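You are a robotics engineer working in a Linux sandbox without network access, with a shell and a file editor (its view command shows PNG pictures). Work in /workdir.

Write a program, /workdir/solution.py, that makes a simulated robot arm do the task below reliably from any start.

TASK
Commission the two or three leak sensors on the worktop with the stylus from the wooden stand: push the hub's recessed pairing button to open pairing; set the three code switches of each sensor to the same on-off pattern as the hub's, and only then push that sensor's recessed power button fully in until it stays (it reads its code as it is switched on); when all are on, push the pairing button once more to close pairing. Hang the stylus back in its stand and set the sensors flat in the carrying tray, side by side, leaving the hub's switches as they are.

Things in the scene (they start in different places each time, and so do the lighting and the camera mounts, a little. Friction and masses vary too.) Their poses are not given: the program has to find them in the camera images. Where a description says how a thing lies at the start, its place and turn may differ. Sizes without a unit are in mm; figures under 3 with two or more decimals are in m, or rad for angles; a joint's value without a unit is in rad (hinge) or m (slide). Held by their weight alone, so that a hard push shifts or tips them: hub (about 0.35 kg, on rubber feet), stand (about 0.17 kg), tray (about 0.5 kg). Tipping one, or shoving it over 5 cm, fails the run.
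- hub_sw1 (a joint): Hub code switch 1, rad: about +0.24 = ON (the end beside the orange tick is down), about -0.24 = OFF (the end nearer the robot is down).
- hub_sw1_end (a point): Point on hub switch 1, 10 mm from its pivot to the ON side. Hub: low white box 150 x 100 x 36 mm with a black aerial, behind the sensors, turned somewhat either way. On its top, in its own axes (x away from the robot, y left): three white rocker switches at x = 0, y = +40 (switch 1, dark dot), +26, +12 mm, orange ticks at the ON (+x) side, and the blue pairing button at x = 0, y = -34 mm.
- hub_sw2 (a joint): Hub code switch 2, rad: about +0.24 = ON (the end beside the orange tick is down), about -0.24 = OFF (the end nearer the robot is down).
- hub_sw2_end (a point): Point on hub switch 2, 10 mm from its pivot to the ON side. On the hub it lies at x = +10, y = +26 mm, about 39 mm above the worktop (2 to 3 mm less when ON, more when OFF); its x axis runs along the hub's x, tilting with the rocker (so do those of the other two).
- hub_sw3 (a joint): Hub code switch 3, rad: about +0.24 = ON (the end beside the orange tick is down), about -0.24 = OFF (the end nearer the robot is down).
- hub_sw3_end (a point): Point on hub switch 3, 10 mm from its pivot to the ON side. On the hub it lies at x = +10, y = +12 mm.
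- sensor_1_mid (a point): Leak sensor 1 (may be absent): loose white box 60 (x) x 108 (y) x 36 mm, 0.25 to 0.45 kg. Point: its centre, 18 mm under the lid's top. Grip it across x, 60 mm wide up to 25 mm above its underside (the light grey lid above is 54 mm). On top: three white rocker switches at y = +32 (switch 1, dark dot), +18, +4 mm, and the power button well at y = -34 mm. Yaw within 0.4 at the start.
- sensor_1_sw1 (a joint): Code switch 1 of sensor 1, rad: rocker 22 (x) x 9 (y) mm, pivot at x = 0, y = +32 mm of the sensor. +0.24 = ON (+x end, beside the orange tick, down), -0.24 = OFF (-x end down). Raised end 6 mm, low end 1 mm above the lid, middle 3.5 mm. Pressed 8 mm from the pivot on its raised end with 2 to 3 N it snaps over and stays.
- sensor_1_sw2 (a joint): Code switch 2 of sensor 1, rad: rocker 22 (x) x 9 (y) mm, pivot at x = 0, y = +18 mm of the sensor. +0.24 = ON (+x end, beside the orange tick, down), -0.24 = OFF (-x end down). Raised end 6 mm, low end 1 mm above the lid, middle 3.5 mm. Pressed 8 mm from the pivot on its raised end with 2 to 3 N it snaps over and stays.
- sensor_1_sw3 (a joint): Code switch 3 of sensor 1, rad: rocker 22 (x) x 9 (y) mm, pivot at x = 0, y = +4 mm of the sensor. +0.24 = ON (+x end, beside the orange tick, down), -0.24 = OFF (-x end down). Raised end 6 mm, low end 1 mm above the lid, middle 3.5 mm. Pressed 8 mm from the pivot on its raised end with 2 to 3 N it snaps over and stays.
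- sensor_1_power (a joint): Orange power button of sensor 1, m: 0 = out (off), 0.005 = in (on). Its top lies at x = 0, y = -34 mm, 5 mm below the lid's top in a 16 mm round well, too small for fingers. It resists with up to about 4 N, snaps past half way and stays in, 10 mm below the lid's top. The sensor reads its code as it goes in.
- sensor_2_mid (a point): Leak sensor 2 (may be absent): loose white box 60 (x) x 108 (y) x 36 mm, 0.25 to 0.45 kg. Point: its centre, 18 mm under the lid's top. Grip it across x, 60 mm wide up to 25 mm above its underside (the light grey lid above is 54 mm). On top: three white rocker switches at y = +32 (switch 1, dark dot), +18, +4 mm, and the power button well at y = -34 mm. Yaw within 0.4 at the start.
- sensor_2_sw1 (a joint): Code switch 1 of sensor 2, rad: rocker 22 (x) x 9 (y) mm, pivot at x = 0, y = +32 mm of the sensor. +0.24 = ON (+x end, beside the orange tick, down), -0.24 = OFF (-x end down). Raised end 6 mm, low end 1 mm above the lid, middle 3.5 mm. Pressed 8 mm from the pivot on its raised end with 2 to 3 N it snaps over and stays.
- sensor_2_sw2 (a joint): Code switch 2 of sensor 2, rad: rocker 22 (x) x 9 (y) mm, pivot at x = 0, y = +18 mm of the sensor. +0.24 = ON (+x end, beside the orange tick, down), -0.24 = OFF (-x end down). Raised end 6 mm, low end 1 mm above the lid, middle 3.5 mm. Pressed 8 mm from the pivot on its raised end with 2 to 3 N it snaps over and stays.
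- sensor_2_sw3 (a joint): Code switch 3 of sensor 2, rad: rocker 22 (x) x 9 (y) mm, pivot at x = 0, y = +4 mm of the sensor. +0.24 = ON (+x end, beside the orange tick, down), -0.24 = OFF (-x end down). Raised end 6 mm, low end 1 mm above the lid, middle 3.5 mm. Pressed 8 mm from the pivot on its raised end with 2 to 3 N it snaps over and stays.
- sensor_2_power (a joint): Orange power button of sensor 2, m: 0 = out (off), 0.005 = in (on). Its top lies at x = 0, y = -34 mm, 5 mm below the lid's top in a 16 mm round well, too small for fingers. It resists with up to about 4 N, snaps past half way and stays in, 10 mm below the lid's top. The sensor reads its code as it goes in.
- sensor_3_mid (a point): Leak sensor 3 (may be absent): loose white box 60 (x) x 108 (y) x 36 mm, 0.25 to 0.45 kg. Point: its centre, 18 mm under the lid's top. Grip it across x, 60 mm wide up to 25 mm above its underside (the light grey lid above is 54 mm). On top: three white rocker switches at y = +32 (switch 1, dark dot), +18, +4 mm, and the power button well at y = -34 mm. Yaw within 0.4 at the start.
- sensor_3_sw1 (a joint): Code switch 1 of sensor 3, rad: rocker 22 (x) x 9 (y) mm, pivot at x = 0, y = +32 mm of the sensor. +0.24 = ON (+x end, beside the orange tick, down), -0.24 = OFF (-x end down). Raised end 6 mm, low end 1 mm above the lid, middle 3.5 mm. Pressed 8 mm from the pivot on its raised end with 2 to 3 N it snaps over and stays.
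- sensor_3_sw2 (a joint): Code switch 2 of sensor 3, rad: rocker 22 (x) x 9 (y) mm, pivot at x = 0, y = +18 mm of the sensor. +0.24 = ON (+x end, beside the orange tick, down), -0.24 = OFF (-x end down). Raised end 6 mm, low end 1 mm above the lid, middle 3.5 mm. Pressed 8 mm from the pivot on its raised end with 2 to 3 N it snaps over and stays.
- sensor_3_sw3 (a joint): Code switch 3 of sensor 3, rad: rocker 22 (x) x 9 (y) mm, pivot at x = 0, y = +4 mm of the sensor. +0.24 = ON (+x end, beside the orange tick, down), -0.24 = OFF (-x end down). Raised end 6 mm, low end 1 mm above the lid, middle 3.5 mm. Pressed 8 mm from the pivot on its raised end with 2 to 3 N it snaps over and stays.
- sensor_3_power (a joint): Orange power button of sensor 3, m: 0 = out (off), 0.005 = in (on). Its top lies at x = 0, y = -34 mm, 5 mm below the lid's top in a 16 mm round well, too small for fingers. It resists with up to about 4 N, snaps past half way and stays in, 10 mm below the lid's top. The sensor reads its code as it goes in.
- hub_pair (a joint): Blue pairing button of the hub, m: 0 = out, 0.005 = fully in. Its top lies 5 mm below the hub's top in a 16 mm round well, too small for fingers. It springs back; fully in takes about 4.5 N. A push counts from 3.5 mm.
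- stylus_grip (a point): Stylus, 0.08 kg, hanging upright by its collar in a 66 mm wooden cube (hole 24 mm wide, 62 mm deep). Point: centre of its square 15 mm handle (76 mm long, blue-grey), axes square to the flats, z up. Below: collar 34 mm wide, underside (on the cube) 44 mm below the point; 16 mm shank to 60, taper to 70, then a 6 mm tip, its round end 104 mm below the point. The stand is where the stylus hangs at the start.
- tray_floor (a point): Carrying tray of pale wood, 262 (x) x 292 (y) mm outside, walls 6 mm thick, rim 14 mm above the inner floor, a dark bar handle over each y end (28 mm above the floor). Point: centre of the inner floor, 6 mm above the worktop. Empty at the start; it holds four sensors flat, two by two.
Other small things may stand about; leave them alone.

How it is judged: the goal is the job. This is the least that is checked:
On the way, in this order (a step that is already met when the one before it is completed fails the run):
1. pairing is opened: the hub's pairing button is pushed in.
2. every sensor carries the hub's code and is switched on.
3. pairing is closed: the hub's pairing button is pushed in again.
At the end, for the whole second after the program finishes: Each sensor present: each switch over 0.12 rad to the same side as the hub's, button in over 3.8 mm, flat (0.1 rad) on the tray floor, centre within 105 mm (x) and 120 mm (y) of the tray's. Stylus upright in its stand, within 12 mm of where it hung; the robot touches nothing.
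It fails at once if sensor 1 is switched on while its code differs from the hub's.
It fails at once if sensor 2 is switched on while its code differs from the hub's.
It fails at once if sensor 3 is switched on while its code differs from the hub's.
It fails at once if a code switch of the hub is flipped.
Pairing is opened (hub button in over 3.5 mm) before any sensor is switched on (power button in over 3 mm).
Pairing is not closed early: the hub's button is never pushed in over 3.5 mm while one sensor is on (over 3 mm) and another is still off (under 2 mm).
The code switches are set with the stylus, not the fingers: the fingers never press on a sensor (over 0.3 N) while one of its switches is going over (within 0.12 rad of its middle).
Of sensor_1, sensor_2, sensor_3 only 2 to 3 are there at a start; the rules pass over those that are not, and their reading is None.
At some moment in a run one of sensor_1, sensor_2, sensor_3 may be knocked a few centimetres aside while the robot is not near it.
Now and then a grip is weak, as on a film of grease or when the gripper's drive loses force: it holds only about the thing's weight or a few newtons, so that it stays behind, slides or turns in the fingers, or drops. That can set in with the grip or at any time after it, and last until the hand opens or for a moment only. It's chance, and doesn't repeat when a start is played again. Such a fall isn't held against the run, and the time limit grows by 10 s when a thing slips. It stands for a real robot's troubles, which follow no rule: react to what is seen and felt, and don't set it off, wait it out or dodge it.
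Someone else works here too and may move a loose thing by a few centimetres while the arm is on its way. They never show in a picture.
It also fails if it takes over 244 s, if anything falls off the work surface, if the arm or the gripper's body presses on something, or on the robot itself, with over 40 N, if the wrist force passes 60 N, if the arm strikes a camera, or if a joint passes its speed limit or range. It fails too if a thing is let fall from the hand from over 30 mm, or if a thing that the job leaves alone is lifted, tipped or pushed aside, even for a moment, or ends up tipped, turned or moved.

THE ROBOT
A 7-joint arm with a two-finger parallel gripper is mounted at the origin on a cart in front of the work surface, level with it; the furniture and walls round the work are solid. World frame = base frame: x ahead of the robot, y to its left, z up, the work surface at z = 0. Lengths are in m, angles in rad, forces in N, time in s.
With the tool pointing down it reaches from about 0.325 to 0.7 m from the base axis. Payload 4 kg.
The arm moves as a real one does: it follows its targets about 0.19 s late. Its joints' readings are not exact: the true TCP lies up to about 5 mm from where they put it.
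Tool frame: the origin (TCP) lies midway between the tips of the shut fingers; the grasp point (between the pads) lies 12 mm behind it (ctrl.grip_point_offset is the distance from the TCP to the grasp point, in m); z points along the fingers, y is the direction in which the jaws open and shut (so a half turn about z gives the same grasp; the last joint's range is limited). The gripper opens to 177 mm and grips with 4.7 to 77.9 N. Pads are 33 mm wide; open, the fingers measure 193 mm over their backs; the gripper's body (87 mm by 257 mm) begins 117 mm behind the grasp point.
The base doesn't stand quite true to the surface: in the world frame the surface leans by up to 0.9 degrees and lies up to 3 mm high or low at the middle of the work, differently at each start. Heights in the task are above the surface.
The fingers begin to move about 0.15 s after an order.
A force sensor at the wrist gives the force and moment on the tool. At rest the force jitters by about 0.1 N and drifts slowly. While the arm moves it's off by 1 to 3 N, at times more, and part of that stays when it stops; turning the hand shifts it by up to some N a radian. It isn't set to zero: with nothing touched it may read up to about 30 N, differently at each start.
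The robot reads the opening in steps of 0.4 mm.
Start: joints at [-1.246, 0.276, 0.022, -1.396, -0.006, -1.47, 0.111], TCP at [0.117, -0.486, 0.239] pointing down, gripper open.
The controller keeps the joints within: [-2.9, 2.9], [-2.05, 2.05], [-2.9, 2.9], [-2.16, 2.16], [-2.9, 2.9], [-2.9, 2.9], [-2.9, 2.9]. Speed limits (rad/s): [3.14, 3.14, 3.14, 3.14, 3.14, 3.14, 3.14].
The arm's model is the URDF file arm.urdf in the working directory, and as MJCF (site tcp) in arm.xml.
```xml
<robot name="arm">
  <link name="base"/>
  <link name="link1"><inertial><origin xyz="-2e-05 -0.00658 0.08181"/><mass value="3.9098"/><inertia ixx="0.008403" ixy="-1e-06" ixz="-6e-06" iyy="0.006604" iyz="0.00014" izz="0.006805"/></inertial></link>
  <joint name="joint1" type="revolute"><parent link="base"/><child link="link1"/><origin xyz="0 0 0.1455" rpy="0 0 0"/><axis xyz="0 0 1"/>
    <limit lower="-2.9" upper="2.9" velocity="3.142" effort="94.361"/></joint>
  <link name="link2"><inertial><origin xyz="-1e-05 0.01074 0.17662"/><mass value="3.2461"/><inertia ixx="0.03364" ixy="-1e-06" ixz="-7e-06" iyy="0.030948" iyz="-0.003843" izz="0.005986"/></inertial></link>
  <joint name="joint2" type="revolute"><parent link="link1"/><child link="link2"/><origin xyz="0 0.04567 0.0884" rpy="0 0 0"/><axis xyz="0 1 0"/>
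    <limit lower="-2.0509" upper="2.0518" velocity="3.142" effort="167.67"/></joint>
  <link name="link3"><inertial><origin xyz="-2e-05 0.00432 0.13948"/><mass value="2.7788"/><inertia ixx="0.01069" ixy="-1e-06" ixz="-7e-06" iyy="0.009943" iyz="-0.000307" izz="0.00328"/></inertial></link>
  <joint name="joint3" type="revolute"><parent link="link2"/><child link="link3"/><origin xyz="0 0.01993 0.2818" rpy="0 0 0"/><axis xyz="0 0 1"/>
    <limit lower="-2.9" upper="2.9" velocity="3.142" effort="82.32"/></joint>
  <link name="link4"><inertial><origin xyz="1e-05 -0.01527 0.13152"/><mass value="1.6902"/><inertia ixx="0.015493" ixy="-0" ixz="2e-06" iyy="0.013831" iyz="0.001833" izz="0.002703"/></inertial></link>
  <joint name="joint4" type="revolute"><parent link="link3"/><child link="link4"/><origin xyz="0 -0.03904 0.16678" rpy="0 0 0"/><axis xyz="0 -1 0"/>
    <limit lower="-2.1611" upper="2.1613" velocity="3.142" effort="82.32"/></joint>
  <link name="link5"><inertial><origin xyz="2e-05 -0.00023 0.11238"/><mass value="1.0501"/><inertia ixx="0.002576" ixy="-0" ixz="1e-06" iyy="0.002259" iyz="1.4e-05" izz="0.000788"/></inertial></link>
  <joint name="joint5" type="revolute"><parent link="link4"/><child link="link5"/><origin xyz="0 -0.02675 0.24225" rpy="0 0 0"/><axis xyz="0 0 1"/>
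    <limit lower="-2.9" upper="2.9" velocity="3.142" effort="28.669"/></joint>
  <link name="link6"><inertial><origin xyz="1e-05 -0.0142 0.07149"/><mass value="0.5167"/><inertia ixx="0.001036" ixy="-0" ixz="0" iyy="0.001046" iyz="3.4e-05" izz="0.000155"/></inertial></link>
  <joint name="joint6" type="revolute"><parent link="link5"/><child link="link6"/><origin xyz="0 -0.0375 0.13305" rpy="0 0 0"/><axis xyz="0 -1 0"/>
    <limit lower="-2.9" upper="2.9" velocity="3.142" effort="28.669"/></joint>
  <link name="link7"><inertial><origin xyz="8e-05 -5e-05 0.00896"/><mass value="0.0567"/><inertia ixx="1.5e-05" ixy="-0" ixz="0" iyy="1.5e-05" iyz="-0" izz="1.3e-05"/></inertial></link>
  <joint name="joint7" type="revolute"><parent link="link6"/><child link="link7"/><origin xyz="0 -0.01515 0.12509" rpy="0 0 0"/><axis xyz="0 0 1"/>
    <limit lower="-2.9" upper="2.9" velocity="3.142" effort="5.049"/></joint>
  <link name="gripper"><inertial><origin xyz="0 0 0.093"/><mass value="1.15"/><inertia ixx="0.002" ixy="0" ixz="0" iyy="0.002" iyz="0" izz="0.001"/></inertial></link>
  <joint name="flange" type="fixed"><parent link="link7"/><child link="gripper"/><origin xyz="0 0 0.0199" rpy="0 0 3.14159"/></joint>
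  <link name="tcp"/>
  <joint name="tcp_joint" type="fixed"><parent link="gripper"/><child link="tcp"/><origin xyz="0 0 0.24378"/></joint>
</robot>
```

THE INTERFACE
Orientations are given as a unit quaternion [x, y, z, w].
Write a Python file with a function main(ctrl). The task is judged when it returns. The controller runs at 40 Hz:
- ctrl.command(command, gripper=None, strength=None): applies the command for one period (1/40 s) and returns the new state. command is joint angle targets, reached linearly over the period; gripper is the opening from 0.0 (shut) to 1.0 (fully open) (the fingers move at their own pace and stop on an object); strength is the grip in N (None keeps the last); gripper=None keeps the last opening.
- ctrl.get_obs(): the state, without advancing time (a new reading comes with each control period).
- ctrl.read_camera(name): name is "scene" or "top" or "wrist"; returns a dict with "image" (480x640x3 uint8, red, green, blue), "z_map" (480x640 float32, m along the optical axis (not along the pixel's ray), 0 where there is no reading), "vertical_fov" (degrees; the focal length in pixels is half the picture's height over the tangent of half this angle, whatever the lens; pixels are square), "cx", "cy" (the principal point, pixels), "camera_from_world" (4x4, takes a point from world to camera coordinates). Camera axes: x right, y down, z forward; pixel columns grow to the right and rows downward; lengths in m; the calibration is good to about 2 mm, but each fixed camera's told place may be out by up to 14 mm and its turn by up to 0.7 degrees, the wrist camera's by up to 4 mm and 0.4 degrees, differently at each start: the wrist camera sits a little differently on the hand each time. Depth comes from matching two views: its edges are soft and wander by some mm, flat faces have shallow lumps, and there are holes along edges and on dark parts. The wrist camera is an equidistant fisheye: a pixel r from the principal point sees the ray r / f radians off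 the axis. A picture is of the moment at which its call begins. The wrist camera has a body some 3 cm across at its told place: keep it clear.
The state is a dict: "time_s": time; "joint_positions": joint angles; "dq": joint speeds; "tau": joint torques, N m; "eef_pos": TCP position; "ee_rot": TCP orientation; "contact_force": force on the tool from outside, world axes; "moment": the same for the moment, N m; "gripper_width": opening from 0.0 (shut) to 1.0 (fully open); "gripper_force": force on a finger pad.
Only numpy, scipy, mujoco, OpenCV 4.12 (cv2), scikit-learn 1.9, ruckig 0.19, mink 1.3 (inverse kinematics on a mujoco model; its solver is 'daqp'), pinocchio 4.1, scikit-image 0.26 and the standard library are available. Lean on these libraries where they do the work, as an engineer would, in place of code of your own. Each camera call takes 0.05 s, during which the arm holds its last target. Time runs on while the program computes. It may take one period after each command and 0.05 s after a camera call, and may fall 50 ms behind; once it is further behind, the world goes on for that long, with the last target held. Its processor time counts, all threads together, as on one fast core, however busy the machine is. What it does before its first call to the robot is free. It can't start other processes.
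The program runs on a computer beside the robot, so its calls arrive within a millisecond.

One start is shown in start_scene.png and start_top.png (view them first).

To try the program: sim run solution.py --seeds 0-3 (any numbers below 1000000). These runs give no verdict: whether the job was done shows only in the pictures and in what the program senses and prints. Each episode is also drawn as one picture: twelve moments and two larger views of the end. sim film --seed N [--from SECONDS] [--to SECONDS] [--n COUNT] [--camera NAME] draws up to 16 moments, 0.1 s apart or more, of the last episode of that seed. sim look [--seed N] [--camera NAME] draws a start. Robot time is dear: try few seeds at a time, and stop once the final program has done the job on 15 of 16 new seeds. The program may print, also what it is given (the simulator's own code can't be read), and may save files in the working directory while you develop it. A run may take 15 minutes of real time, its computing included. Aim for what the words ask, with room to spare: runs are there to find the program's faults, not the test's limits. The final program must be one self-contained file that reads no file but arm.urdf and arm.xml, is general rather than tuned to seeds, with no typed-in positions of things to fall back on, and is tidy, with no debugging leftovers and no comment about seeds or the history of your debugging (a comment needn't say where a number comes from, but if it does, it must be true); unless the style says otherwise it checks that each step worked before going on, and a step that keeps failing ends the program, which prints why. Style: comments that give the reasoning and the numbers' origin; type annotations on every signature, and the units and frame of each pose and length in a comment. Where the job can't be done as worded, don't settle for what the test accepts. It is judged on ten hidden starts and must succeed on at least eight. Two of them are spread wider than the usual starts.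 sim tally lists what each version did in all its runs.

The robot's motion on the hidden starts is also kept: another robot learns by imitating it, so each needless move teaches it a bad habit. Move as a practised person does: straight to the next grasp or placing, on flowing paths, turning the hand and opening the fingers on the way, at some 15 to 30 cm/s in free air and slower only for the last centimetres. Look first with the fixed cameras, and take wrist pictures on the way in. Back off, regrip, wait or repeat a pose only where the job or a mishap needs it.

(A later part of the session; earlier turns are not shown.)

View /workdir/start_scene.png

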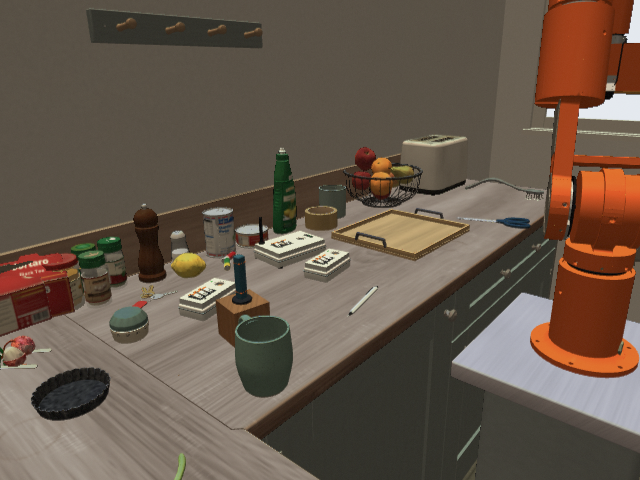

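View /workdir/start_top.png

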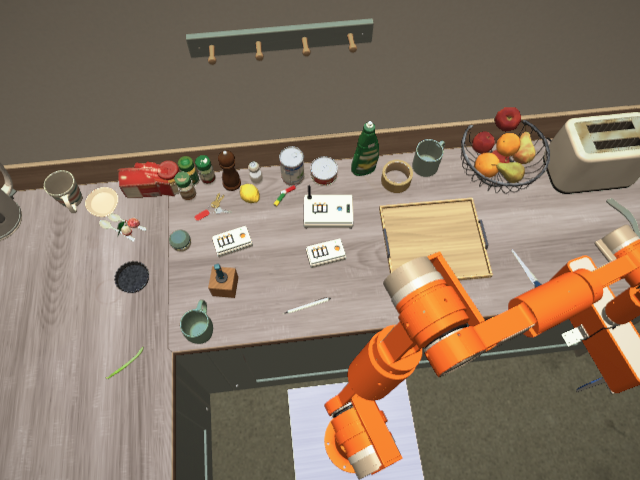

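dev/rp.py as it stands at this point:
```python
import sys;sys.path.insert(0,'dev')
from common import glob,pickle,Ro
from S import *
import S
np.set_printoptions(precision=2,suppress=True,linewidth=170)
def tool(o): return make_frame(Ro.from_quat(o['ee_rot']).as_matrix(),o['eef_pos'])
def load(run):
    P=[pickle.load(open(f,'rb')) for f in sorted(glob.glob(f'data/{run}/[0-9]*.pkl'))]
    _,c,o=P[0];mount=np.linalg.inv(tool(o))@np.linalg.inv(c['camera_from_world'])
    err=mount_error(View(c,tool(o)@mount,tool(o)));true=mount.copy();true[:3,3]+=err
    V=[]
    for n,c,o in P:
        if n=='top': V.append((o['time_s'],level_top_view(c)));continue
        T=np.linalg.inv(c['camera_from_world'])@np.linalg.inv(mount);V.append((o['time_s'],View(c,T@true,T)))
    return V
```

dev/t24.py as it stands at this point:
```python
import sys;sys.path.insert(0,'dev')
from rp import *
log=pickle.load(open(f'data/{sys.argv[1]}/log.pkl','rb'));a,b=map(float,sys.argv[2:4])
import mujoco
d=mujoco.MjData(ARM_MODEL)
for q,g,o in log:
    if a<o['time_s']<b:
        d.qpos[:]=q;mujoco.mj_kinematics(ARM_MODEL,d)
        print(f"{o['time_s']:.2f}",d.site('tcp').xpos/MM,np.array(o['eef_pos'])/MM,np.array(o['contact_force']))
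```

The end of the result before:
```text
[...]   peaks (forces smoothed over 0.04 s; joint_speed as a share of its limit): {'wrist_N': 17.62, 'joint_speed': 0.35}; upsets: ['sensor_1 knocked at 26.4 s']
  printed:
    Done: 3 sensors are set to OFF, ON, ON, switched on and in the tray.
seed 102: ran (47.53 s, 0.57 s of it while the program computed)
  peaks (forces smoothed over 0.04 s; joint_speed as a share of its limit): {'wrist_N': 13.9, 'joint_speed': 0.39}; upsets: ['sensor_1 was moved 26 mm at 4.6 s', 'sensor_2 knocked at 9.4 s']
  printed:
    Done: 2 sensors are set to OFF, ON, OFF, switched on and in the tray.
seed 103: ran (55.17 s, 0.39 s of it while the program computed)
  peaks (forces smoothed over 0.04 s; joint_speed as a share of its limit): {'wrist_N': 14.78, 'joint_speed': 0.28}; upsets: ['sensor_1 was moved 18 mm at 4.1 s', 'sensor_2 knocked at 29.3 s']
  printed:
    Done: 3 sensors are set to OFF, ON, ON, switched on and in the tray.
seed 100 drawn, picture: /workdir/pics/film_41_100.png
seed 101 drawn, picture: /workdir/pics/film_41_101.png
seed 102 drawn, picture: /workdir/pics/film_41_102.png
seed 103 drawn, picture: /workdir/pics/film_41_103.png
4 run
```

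```bash
cd /workdir && cat > dev/ends.py <<'E'
import sys,glob,cv2,numpy as np
rows=[]
for s in sys.argv[1:]:
    f=sorted(glob.glob(f'pics/film_*_{s}.png'),key=lambda p:int(p.split('_')[1]))[-1];im=cv2.imread(f)
    wrist=cv2.resize(im[720:975,120:380],None,fx=2,fy=2,interpolation=cv2.INTER_CUBIC)
    top=cv2.resize(im[775:1030,690:1130],None,fx=2,fy=2,interpolation=cv2.INTER_CUBIC)
    row=np.hstack([wrist,top]);cv2.putText(row,s,(5,30),0,1,(0,255,255),2);rows.append(row)
cv2.imwrite('m.png',np.vstack(rows))
E
python dev/ends.py 100 101 102 103; sim tally | tail -3
```

View /workdir/m.png

```text
version 15, inj_11.py: 1 runs, on seeds 11; peak wrist force 16 N, highest fall 15 mm, largest shift of a thing to be left alone 3 mm
version 16, dev/where.py: 1 runs, on seeds 0; peak wrist force 0 N, highest fall 0 mm, largest shift of a thing to be left alone 0 mm
version 17, solution.py as it stands: 4 runs, on seeds 100-103; peak wrist force 18 N, highest fall 0 mm, largest shift of a thing to be left alone 2 mm
```

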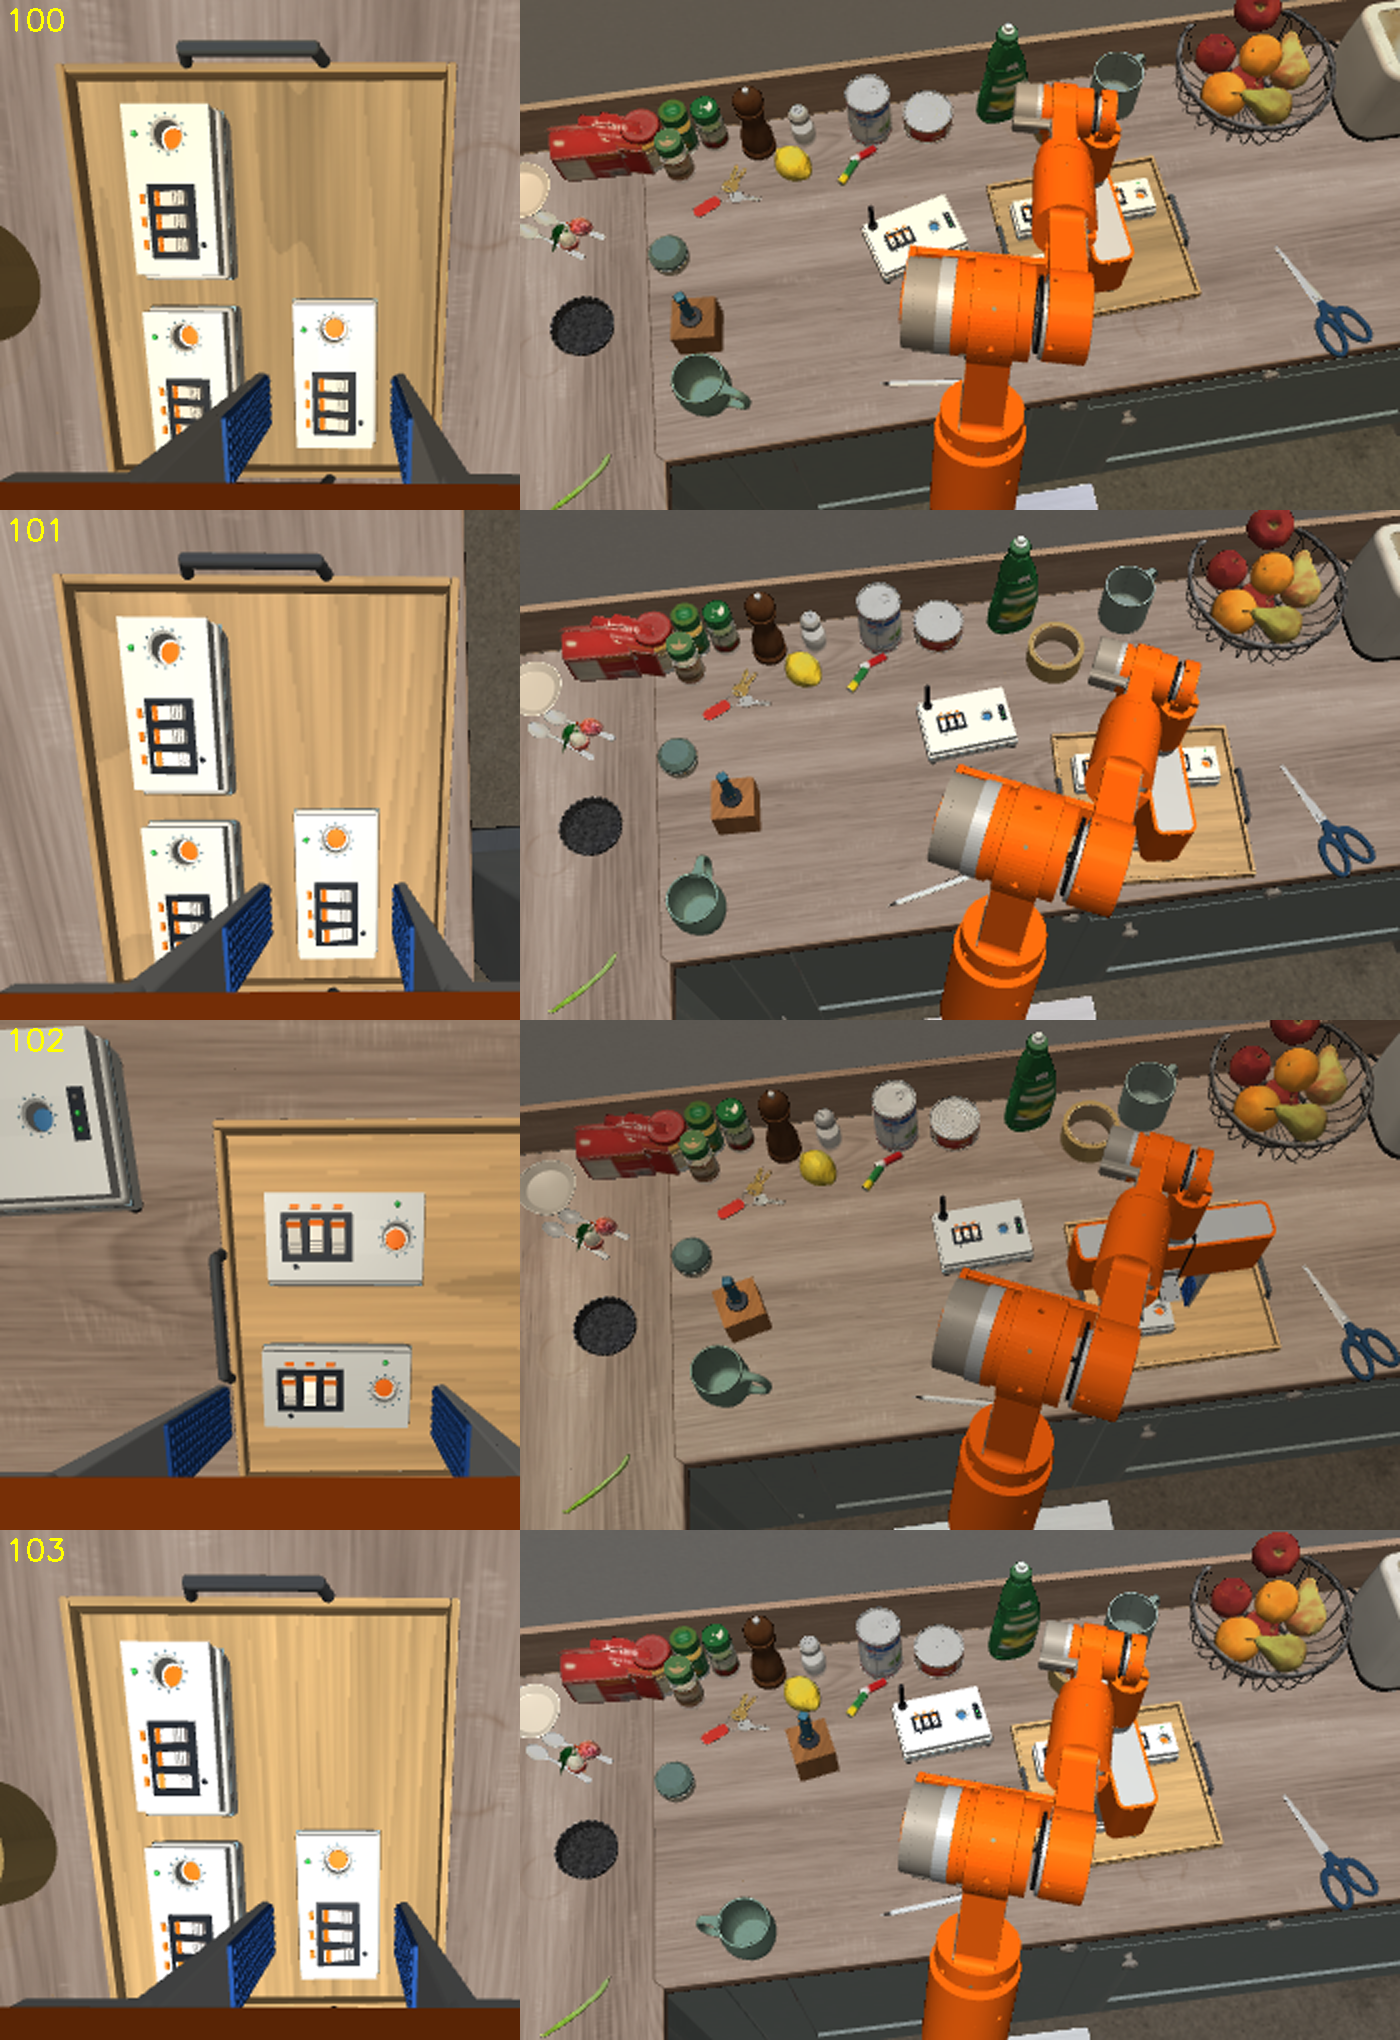

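```bash
cd /workdir && python - <<'E'
import sys;sys.path.insert(0,'dev')
from rp import *
out=[]
for run in ('r229248084','r228367160'):
    P=[pickle.load(open(f,'rb')) for f in sorted(glob.glob(f'data/{run}/[0-9]*.pkl'))]
    T=[(o['time_s'],c['image']) for n,c,o in P if n=='top'];print([t for t,_ in T])
    a,b=(cv2.GaussianBlur(T[i][1].astype(np.float32),(3,3),0) for i in (0,-1));b*=np.median(a)/np.median(b)
    d=np.uint8(np.clip(np.abs(a-b).max(2)*4,0,255))
    out.append(np.hstack([T[0][1][...,::-1],cv2.cvtColor(d,cv2.COLOR_GRAY2BGR)]))
cv2.imwrite('m.png',cv2.resize(np.vstack(out),None,fx=1.4,fy=1.4))
E
sim film --seed 102 --from 34 --to 46 --n 12 --camera wrist
```

View /workdir/m.png

```text
[0.0, 51.4667, 60.0917]
[0.0, 41.55, 49.325]
picture: /workdir/pics/part_2_102.png
```

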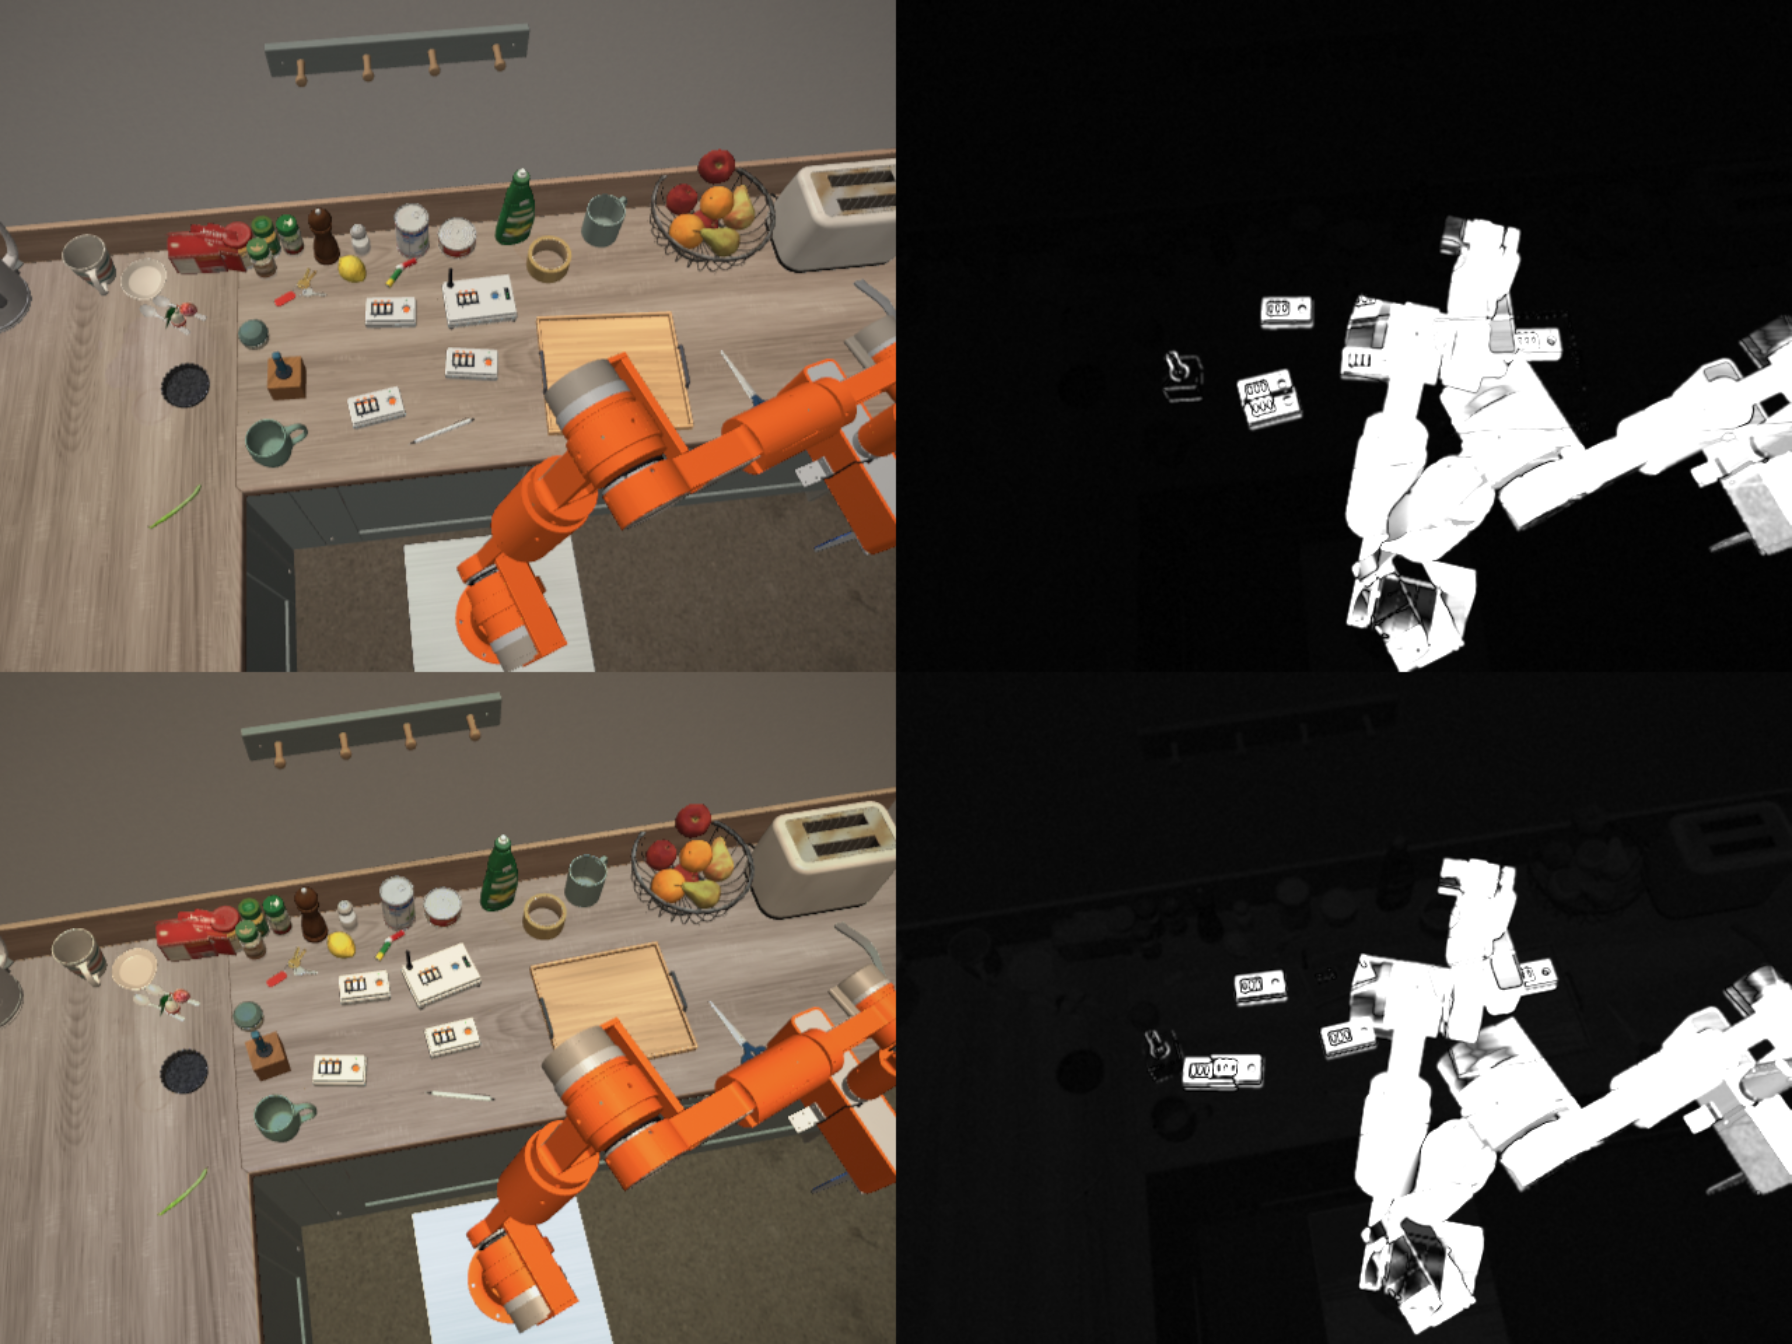

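```bash
cd /workdir && cat > dev/t30.py <<'E'
import sys;sys.path.insert(0,'dev')
from rp import *
V=load(sys.argv[1]);sc=Scene(V[1][1]);p0=None
for t,v in V[2:]:
    th=sc.stand
    if v.wrist and np.linalg.norm(v.tool[:2,3]-th.place[:2])<.1 and sc.see(v,th):
        p0=th.place.copy() if p0 is None else p0
        h=find_hanging_stylus(v,th)
        print(f'{t:.1f}',(th.place-p0)/MM,f'{th.yaw:.3f} tcpz {v.tool[2,3]/MM:.0f}',None if h is None else (h-p0)/MM)
E
python dev/t30.py r228367160; echo; python dev/t30.py r229248084; python dev/t24.py r229248084 6.1 6.9
```

View /workdir/pics/part_2_102.png

```text
4.5 [0. 0. 0.] 0.207 tcpz 221 [ 1.95 -4.73  6.  ]
4.8 [ 0.57  0.07 -0.4 ] 0.201 tcpz 186 [ 1.16 -2.34  5.6 ]
6.2 [ 0.7  -1.35 -0.52] 0.198 tcpz 87 [ 2.27 -5.9   5.48]
6.7 [ 0.74 -0.71 -0.58] 0.198 tcpz 104 None
7.4 [ 1.22 -1.91 -0.29] 0.197 tcpz 168 None
33.3 [ 0.77  0.67 -0.47] 0.189 tcpz 177 None
34.6 [ 0.9  -0.64 -0.53] 0.189 tcpz 87 [ 2.7  -4.17  5.47]
34.9 [ 0.94 -0.91 -0.53] 0.190 tcpz 86 [ 1.57 -4.27  5.47]
35.9 [ 0.89 -0.95 -0.58] 0.190 tcpz 167 [ 1.36 -1.23  5.42]

4.7 [0. 0. 0.] -0.020 tcpz 184 [-0.11 -3.31  6.  ]
6.2 [ 0.75 -1.57 -0.3 ] -0.029 tcpz 84 [-0.97 -5.54  5.7 ]
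6.7 [ 0.21 -0.59 -0.29] -0.030 tcpz 101 None
7.0 [ 0.39 -1.39 -0.05] -0.029 tcpz 152 None
12.9 [-0.47  0.44  0.01] -0.037 tcpz 173 None
16.5 [ 0.05 -1.72 -0.3 ] -0.032 tcpz 83 [-0.8  -5.14  5.7 ]
16.8 [ 0.11 -1.68 -0.3 ] -0.031 tcpz 82 [-1.51 -4.63  5.7 ]
17.5 [ 0.07 -0.38 -0.13] -0.028 tcpz 143 [-1.52 -0.61  5.87]
18.9 [-0.07 -1.56 -0.31] -0.029 tcpz 84 [-1.87 -3.28  5.69]
19.4 [-0.98 -0.14 -0.37] -0.023 tcpz 100 None
20.0 [-2.99 -3.79  0.36] -0.021 tcpz 166 None
43.6 [-1.58  0.63  0.05] -0.035 tcpz 173 None
44.9 [-1.17 -1.39 -0.31] -0.028 tcpz 84 [-1.9  -4.76  5.69]
45.2 [-1.32 -1.71 -0.31] -0.027 tcpz 83 [-2.31 -3.97  5.69]
46.2 [-1.48 -4.08  0.06] -0.025 tcpz 165 [-2.55 -1.66  6.06]
6.12 [499.74 371.94  83.48] [499.97 372.07  83.82] [-5.25  2.7  -3.16]
6.14 [499.74 371.94  83.48] [499.96 372.06  83.82] [-5.23  2.82 -3.36]
6.17 [499.74 371.94  83.48] [499.96 372.08  83.81] [-5.19  2.64 -2.35]
6.24 [499.74 371.94  83.49] [499.95 372.07  83.79] [-5.36  2.7  -1.79]
6.27 [499.74 371.94  83.62] [499.95 372.07  83.79] [-5.51  2.69 -1.58]
6.29 [499.74 371.94  83.97] [499.95 372.07  83.78] [-5.59  2.53 -1.31]
6.32 [499.74 371.94  84.64] [499.95 372.07  83.78] [-5.53  2.57 -1.34]
6.34 [499.74 371.94  85.75] [499.95 372.07  83.78] [-5.19  2.52 -1.45]
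6.37 [499.74 371.94  87.36] [499.94 372.07  83.78] [-5.42  2.69 -1.21]
6.39 [499.74 371.94  89.47] [499.94 372.06  83.78] [-5.53  2.75 -1.46]
6.42 [499.74 371.94  92.08] [499.94 372.06  83.79] [-5.21  2.92 -1.67]
6.44 [499.74 371.94  95.18] [499.91 372.04  83.79] [-4.71  3.08 -2.05]
6.47 [499.74 371.94  98.79] [499.8  371.98  83.8 ] [-4.67  3.23 -2.64]
6.49 [499.74 371.94 102.9 ] [499.32 371.69  83.85] [-4.83  3.21 -4.36]
6.52 [499.74 371.94 107.47] [498.01 371.27  84.06] [-4.75  3.16 -5.91]
6.54 [499.74 371.94 112.4 ] [497.   370.87  84.73] [-5.31  2.43 -7.25]
6.57 [499.74 371.94 117.58] [496.62 370.74  86.39] [-5.61  2.62 -6.8 ]
6.59 [499.74 371.94 122.9 ] [496.68 370.76  88.98] [-5.31  3.22 -6.34]
6.62 [499.74 371.94 128.25] [496.9  370.88  92.32] [-5.65  3.28 -6.31]
6.64 [499.74 371.93 133.53] [497.25 371.08  96.24] [-5.4   3.29 -5.61]
6.67 [499.88 371.53 143.42] [497.63 371.3  100.57] [-5.31  3.07 -5.56]
6.74 [500.42 369.93 151.71] [498.18 371.67 114.85] [-5.01  3.31 -4.74]
6.77 [500.92 368.46 155.11] [498.49 371.82 119.94] [-5.4   3.23 -4.21]
6.79 [501.57 366.51 158.01] [498.84 371.95 124.73] [-4.54  2.88 -4.81]
6.82 [502.39 364.09 160.41] [498.91 371.88 129.18] [-4.88  4.12 -5.02]
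6.84 [503.36 361.2  162.31] [498.78 371.72 133.49] [-5.44  3.09 -4.99]
6.87 [504.5  357.84 163.72] [498.65 371.54 137.69] [-5.14  3.23 -4.54]
6.89 [505.79 354.   164.63] [498.56 371.28 141.7 ] [-4.66  3.05 -3.81]
```

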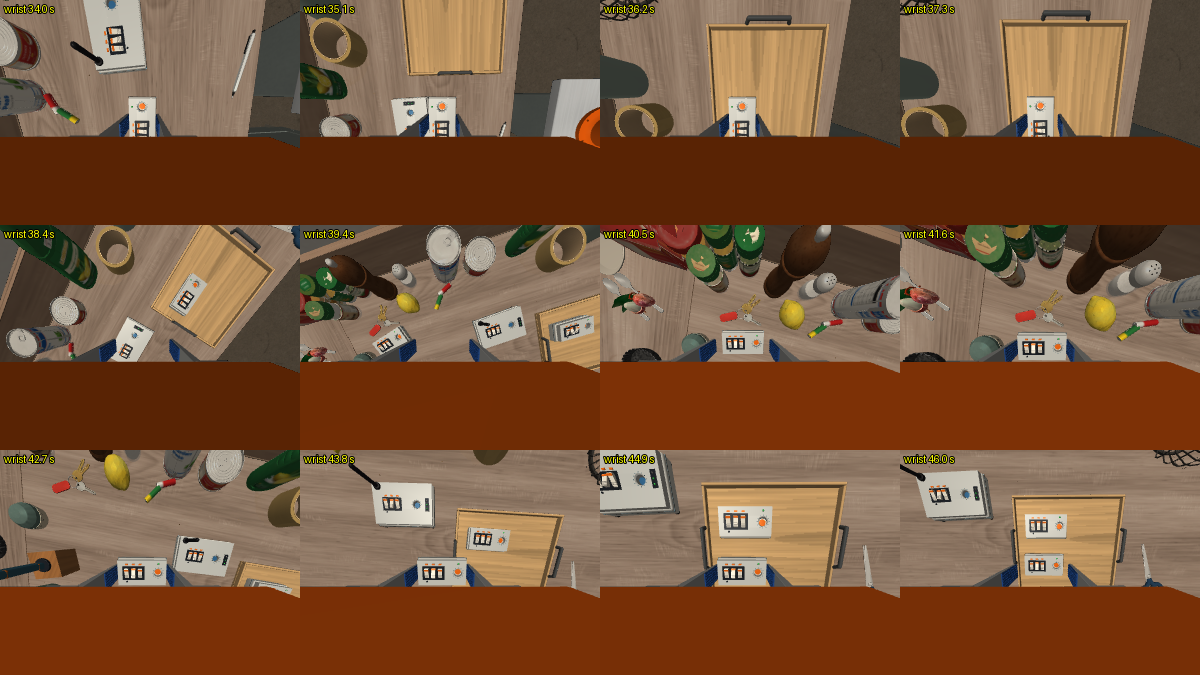

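```bash
cd /workdir && sed -n '/^# Moving the arm/,/^# What is known of the worktop/p' solution.py | sed -n 1,25p; sed -n '/^# Skills: going/,/^# The job/p' solution.py
```

```text
# Moving the arm
# ---------------------------------------------------------------------------------------------------
PERIOD = 1 / 40  # s
LAG = 0.19  # s by which the arm follows its targets
FREE_SPEED = 0.27  # m/s, within the 15 to 30 cm/s asked for
ACCELERATION, JERK = 0.8, 7.0  # m/s^2 and m/s^3: gentle enough to leave the force reading usable
GRIP, HARDEST_GRIP = 55.0, 77.9  # N; the first is over ten times the heaviest load
POSE_SCALE = np.array([1, 1, 1, 0.2, 0.35, 0.35])  # m of stroke that a unit of each pose entry counts as
DOWN = np.diag([1.0, -1.0, -1.0])  # the tool's rotation in the world at heading, lean and roll 0
ARM_MODEL = mujoco.MjModel.from_xml_path("arm.xml")


def tool_frame(pose: Array) -> Array:
    """The tool's frame at a hand pose."""
    return make_frame(Rotation.from_euler("ZYX", pose[3:]).as_matrix() @ DOWN, pose[:3])


def hand_pose(frame: Array) -> Array:
    """The hand pose of a tool frame. Its heading is the one nearest to straight outwards, where the last
    joint is in the middle of its range, so that going linearly between two poses never winds it up."""
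    heading, lean, roll = Rotation.from_matrix(frame[:3, :3] @ DOWN).as_euler("ZYX")
    outwards = np.arctan2(frame[1, 3], frame[0, 3])
    return np.r_[frame[:3, 3], outwards + (heading - outwards + np.pi) % (2 * np.pi) - np.pi, lean, roll]


# Skills: going somewhere by sight, gripping, and going down by feel
# ---------------------------------------------------------------------------------------------------
# With its camera on the robot's right the hand hardly has to turn from its start, sees the rockers from
# the side, and leans towards the middle of the arm's reach. A heading in rad, world.
CAMERA_RIGHT = -np.pi / 2
LAST_LOOK = 0.2  # s before the targets of a journey come to rest
LOOKS = (2.4, 1.9, 1.4, 0.9, 0.5, LAST_LOOK)  # likewise, for all wrist pictures on the way in
CREEP = 0.014  # m/s; arm and contact yield about 4.5 N/mm, so the lag adds some 5 N to a force limit
SLIP = 3 * MM  # m: what seems to have moved by less is within the noise of its measurement


@dataclass
class Stance:
    """One way of having the hand at a place."""

    key: Any  # the choices it stands for
    pose: Array  # hand pose
    opening: float  # m between the jaws


class Hand:
    """The arm, with what it holds and what it has seen."""

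    def __init__(self, ctrl: Any) -> None:
        """Take over the arm and look at the worktop from the top."""
        self.arm = Arm(ctrl)
        self.arm.watch = self._watch
        self.scene = Scene(self.arm.look_from_top())
        self.gripped: float | None = None  # m: width of what is between the jaws
        self.hold: Hold | None = None  # the stylus in the hand ...
        self.trusted: Hold | None = None  # ... and how it was taken, while it is fit to press with
        self.carried: Thing | None = None  # the sensor in the hand ...
        self.load = np.eye(4)  # ... and its frame in the tool's
        self.dropped_at: Array | None = None  # m, world: the TCP when the jaws were found empty
        self.exit_height = 0.0  # m, world: the TCP rises to this before it moves sideways
        self.next_opening = FULL_OPENING  # m: the jaws go to this once the hand is under way

    def _watch(self) -> None:
        """Squeeze harder when the grip gives, and notice the jaws closing on nothing."""
        if self.gripped is None:
            return
        if self.grip_is_weak():
            self.arm.strength = HARDEST_GRIP
        if self.arm.width < self.gripped - 8 * MM:  # A sensor held by its lid is only 6 mm narrower.
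            self.dropped_at = np.array(self.arm.state["eef_pos"])
            self.arm.opening = self.next_opening = self.gripped + 10 * MM  # Shut, they might land on its rockers.
            self._forget_load()
            raise Mishap("it has slipped out of the fingers")

    def grip_is_weak(self) -> bool:
        """Whether the pads press with less than was ordered: sound grips read over 95 %, sliding ones 45 to 65 %."""
        return self.arm.state["gripper_force"] < 0.8 * self.arm.strength

    def _forget_load(self) -> None:
        """Note that the hand is empty."""
        self.gripped = self.hold = self.trusted = self.carried = None

    def look(self) -> View:
        """A wrist picture, in which whatever is in the hand is measured again."""
        view = self.arm.look()
        if self.hold is not None:
            if (now := find_hold(view)) is None:  # One poor picture is no reason for alarm.
                view = self.arm.look()
                now = find_hold(view)
            if now is not None and np.linalg.norm(now.tip - self.hold.tip) > SLIP:
                self.hold = now
            elif now is not None:
                self.hold = Hold(0.8 * self.hold.tip + 0.2 * now.tip, self.hold.lean)
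            if self.trusted is not None and (now is None or self.stylus_slip() > 8 * MM or self.grip_is_weak()):
                self.trusted = None
        if self.carried is not None:
            if (now := find_load(view, self.load)) is not None:
                # Lumps in the depth tilt the lid by up to 2.5 degrees, so only a larger turn is taken for real.
                turn = Rotation.from_matrix(now[:3, :3] @ self.load[:3, :3].T).magnitude()
                self.load = now if turn > np.radians(3.5) else make_frame(self.load[:3, :3], now[:3, 3])
            self.carried.frame = view.tool @ self.load
        return view

    def stylus_slip(self) -> float:
        """How far (m) the tip has moved in the hand since the stylus was taken."""
        return float(np.linalg.norm(self.hold.tip - self.trusted.tip))

    def _load_points(self) -> Array:
        """Points (m, tool frame) on the underside of what is in the hand."""
        if self.hold is not None:
            return self.hold.outline()
        if self.carried is not None:
            low, high = SENSOR.blocks[0]
            return out_of(self.load, lattice(low, (*high[:2], low[2]), 0.012))
        return np.zeros((0, 3))

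    def _shape(self) -> Array:
        """Points (m, tool frame) on the hand and its load, as they will be on the next journey."""
        opening = self.gripped or max(self.arm.opening, self.next_opening)
        return np.vstack([BODY, finger_points(opening, 0.025), self._load_points()])

    def choose(self, stances: Iterable[Stance], without: Iterable[Thing] = (), kept: Any = None) -> Stance:
        """The first of `stances` that is in reach with room to spare, or else the roomiest that fits at all.

        Room is 1 with 3 mm beside fingers and load and the full headroom under the body, and 0 with none.
        Half of it will do for the stance whose key is `kept`, so that noise does not change a choice.
        """
        without = [*without, self.carried]
        heights, load = self.scene.heights(without), self._load_points() if self.carried else np.zeros((0, 3))
        best, best_room = None, 0.0
        for stance in sorted(stances, key=lambda stance: stance.key != kept):
            near = out_of(tool_frame(stance.pose), np.vstack([finger_points(stance.opening, 0.012), load]))
            room = min(self.scene.gaps(near, without).min() / (3 * MM),
                       1 - self.scene.shortfall(heights, stance.pose, BODY)[0] / Scene.HEADROOM)
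            if room > best_room and (stance.key == kept or self.arm.can_reach(raised(stance.pose, 0.04))):
                if room >= (0.5 if stance.key == kept else 1):
                    return stance
                best, best_room = stance, room
        if best is None:
            raise Mishap("there is no room for the hand")
        return best

    def _routes(self, start: Array, goal: Array) -> Iterator[Stroke]:
        """Level strokes to choose from between two hand poses."""
        middle = (start[:3] + goal[:3]) / 2 * (1, 1, 0)
        radius = np.linalg.norm(middle)
        # A long path bends outwards, to keep its middle out of the arm's inner limit.
        bends = [max(min(np.linalg.norm(start[:2]), np.linalg.norm(goal[:2]), 0.48) - radius, 0.0)]
        if self.carried is not None:  # It may also pass in front of the hub, but not off the worktop.
            bends += [bend for bend in (-0.04, -0.08, -0.12) if radius + bend > 0.39]
        for bend in bends:
            yield Stroke((goal - start) * (1, 1, 0, 1, 1, 1), FREE_SPEED, middle / radius * bend)

    def travel(self, goal: Array) -> float:
        """Set off for the hand pose `goal` in one flowing arch over what lies between.

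        Up, across and down are three strokes, each begun as early as the height map allows.
        Returns the time (s) until the stroke across begins.
        """
        arm, scene, start = self.arm, self.scene, self.arm.goal
        heights = scene.heights([self.carried])
        shape = self._shape()
        rockers = out_of(scene.hub.frame, (0, HUB.panel_y, 0))[:2]
        routes = []
        for across in self._routes(start, goal):
            ages, path = across.ages(30)
            needed = start[2] + scene.shortfall(heights, start + path, shape)
            # A sensor that fell on the hub could flip its rockers, so missing them is worth a small detour.
            risky = np.linalg.norm((start + path)[:, :2] - rockers, axis=1).min() < 0.075
            routes.append((across.length + needed.max() + 0.15 * risky, across, ages, path, needed))
        _, across, ages, path, needed = min(routes, key=lambda route: route[0])
        from_start, to_goal = (np.linalg.norm((path - end) * POSE_SCALE, axis=1) for end in (path[0], path[-1]))
        if self.carried is not None:
            needed += np.minimum(np.minimum(from_start, to_goal) / 4, 10 * MM)  # room for it to slide a little
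        needed = np.maximum(needed, goal[2] + np.minimum(to_goal / 2, 8 * MM))  # The hand comes in from above.
        under_way = (from_start > 2 * MM) & (to_goal > 2 * MM)
        under_way[len(ages) // 2] = True
        # Rising a little more than needed leaves room to round both corners.
        crest = max(needed[under_way].max() + 5 * MM, self.exit_height + 10 * MM, start[2])
        up = Stroke(np.r_[UP * (crest - start[2]), 0, 0, 0], FREE_SPEED)
        up_ages, climb = up.ages(20)
        high_enough = np.interp(np.maximum(needed, self.exit_height) - start[2], climb[:, 2], up_ages)
        set_off = max((high_enough - ages)[under_way].max(), 0.0)
        # Time allowing, a long way down is spread out, which rounds the arch.
        speed = float(np.clip(3 * (crest - goal[2]) / across.duration, 0.12, FREE_SPEED))
        down = Stroke(np.r_[UP * (goal[2] - crest), 0, 0, 0], speed)
        down_ages, fall = down.ages(20)
        too_low = np.interp(crest - needed, -fall[:, 2], down_ages)
        arm.add(up)
        arm.add(across, set_off)
        arm.add(down, max((set_off + ages - too_low)[under_way].max(), 0.7 * up.duration))
        return set_off

    def journey(self, target: Thing | None, aim: Callable[[View | None], Array | None], slack: float = 4 * MM) -> None:
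        """Go to the hand pose that `aim` gives, correcting it by wrist pictures on the way.

        `aim` is handed the last picture, which must show `target`, and None before that; it may answer
        that picture with None. A last correction of more than `slack` (m) is checked by a further picture.
        Returns as the hand arrives, so that the next stroke follows without a stop.
        """
        arm = self.arm
        set_off = self.travel(aim(None))
        # A load is checked on leaving: from the top of a short rise, but before a long one turns sideways,
        # since a stylus that has slid would then still be in its hole.
        self._leave(set_off + (LAG if set_off < 0.3 else 0.0))
        look_now, unseen, trusted = self.gripped is not None, 0, self.trusted
        for _ in range(3 * len(LOOKS)):
            if not look_now:
                arm.follow(next((moment for moment in LOOKS if moment < arm.time_left - 0.1), LAST_LOOK))
            look_now, last = False, arm.time_left < LAST_LOOK + 0.1
            view = self.look()
            if self.trusted is not trusted:
                raise Mishap("the stylus is slipping in the fingers")
            seen = self._survey(view, target, last)
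            pose = aim(view if last else None) if seen or not last else None
            if pose is None:
                unseen += 1
                if unseen == 2:
                    break
                arm.follow(-LAG)
                continue
            if self.gripped is None:
                arm.opening = self.next_opening
            error = distance(pose, arm.goal)
            if last and error < slack:
                arm.go(pose, 0.15)
                return
            # A large correction needs a new path, and so does a smaller one once the hand is low.
            if error > 0.07 or arm.time_left < 0.35 and np.linalg.norm((pose - arm.goal)[:2]) > 0.012:
                arm.brake()
                self.travel(pose)
            elif error > SLIP:
                arm.go(pose, 0.15)
        if target is not None and unseen:
            self.search(target)
        raise Mishap("what the hand was going to is not where it was")

    def _leave(self, duration: float) -> None:
        """Run the first `duration` (s) of a journey, after which the fingers are free to move."""
        self.arm.follow(self.arm.time_left - duration)
        self.exit_height = 0.0
        if self.gripped is None:
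            self.arm.opening = self.next_opening

    def _survey(self, view: View, target: Thing | None, last: bool) -> bool:
        """Update the things in a wrist picture; returns whether `target`, if there is one, is among them."""
        found = target is None or self.scene.see(view, target)
        for thing in self.scene.things:
            column, row = view.project(thing.frame, np.zeros((1, 3)))[0]
            in_view = 0 < column < 640 and 0 < row < 370  # The gripper's body fills the picture below that.
            # In the last picture there is time only for the neighbours, which the fingers might meet.
            near = thing.kind is not TRAY and np.linalg.norm(thing.place[:2] - self.arm.goal[:2]) < 0.14
            if thing not in (target, self.carried) and in_view and (near or not last):
                if not last:
                    self.arm.tick()  # One thing takes about one period to find.
                self.scene.see(view, thing)
        return found

    def look_down_on(self, place: Array) -> Iterator[View]:
        """Wrist pictures of `place` (m, world) from well above, each from another side, for as long as asked."""
        if self.gripped is None:
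            self.next_opening = 0.1  # The camera looks between the fingers.
        # m, world: the TCP's offset from `place`, and its height. The camera sees further to the right than the left.
        for x, y, z in ((0, 0.03, 0.11), (0.05, 0.12, 0.18), (-0.03, 0.22, 0.18), (-0.06, -0.04, 0.18)):
            above = place[:2] + (x, y)
            above *= np.clip(np.linalg.norm(above), 0.4, 0.64) / np.linalg.norm(above)  # well within reach
            pose = np.r_[above, z, CAMERA_RIGHT, self.hold.lean if self.hold else 0.0, 0]
            too_low = self.scene.shortfall(self.scene.heights([self.carried]), pose, self._shape())[0] + 0.02
            self._leave(self.travel(raised(pose, max(too_low, 0.0))) + LAG)
            self.arm.follow()
            yield self.look()

    def search(self, thing: Thing) -> None:
        """Find a thing again that has been moved or dropped."""
        scene = self.scene
        for view in self.look_down_on(thing.place):
            self._survey(view, None, False)
            if scene.see(view, thing, 0.13, 0.8) or thing.kind is SENSOR and scene.see_loose(view, thing, 0.22):
                return
        raise GiveUp(f"the {thing.kind.name} is nowhere to be seen the right way up")

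    def grip(self, width: float) -> None:
        """Shut the jaws on something `width` (m) wide. A grip that feels weak is taken again."""
        arm, opening = self.arm, self.arm.opening
        for _ in range(2):
            arm.opening, arm.strength = 0.0, GRIP
            arm.follow(-1.0, until=lambda: arm.state["gripper_force"] > 2.0)
            arm.follow(-3 * PERIOD)
            stopped_at, force = arm.width, arm.state["gripper_force"]
            if abs(stopped_at - width) < 4 * MM and not self.grip_is_weak():
                self.gripped = stopped_at
                return
            self.let_go(opening)
        raise Mishap(f"the jaws stopped at {stopped_at / MM:.0f} mm with {force:.0f} N")

    def let_go(self, opening: float) -> None:
        """Open the jaws to `opening` (m), and return once the pads are off."""
        arm, clear = self.arm, min(self.arm.width + 4 * MM, opening - 2 * MM)
        self._forget_load()
        arm.opening = self.next_opening = opening
        arm.follow(-1.0, until=lambda: arm.width > clear)

    def lower(self, pose: Array, speed: float) -> None:
        """Go down to a hand pose at `speed` (m/s), unless something is felt to be in the way."""
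        arm, felt = self.arm, self.arm.feeler()
        self.exit_height = arm.goal[2]
        arm.go(pose, speed)
        if arm.follow(-0.05, until=lambda: np.linalg.norm(felt()) > 7.0):  # twice the error of a moving sensor
            arm.halt()
            raise Mishap("the fingers met something on the way down")

    def touch_down(self, pose: Array, early: float, force: float) -> bool:
        """Go down until an upward `force` (N) is felt about the hand pose `pose`, creeping from `early` (m) above.

        Returns whether it was felt; it is not if the load slides in the fingers.
        """
        arm, felt = self.arm, self.arm.feeler()

        def landed() -> bool:
            """Whether the force has come."""
            # Well above the expected height only a larger force counts, as the reading wanders in motion.
            return felt()[2] > force + (0 if arm.state["eef_pos"][2] < pose[2] + 2 * MM else 4)

        def descend(speed: float) -> None:
            """Order the way down: at `speed` (m/s), then creeping, to 8 mm past `pose` to allow for errors."""
            arm.go(raised(pose, min(early, arm.goal[2] - pose[2])), speed)
            arm.go(raised(pose, -8 * MM), CREEP, arm.time_left - 0.15)

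        descend(0.1)
        if arm.follow(until=lambda: landed() or self.grip_is_weak()) and not landed():
            arm.halt()  # The load has slid by an unknown length, and may land at any moment.
            descend(2 * CREEP)
        touched = arm.follow(-LAG, until=landed)
        arm.halt()
        return touched


# ---------------------------------------------------------------------------------------------------
# The job
```

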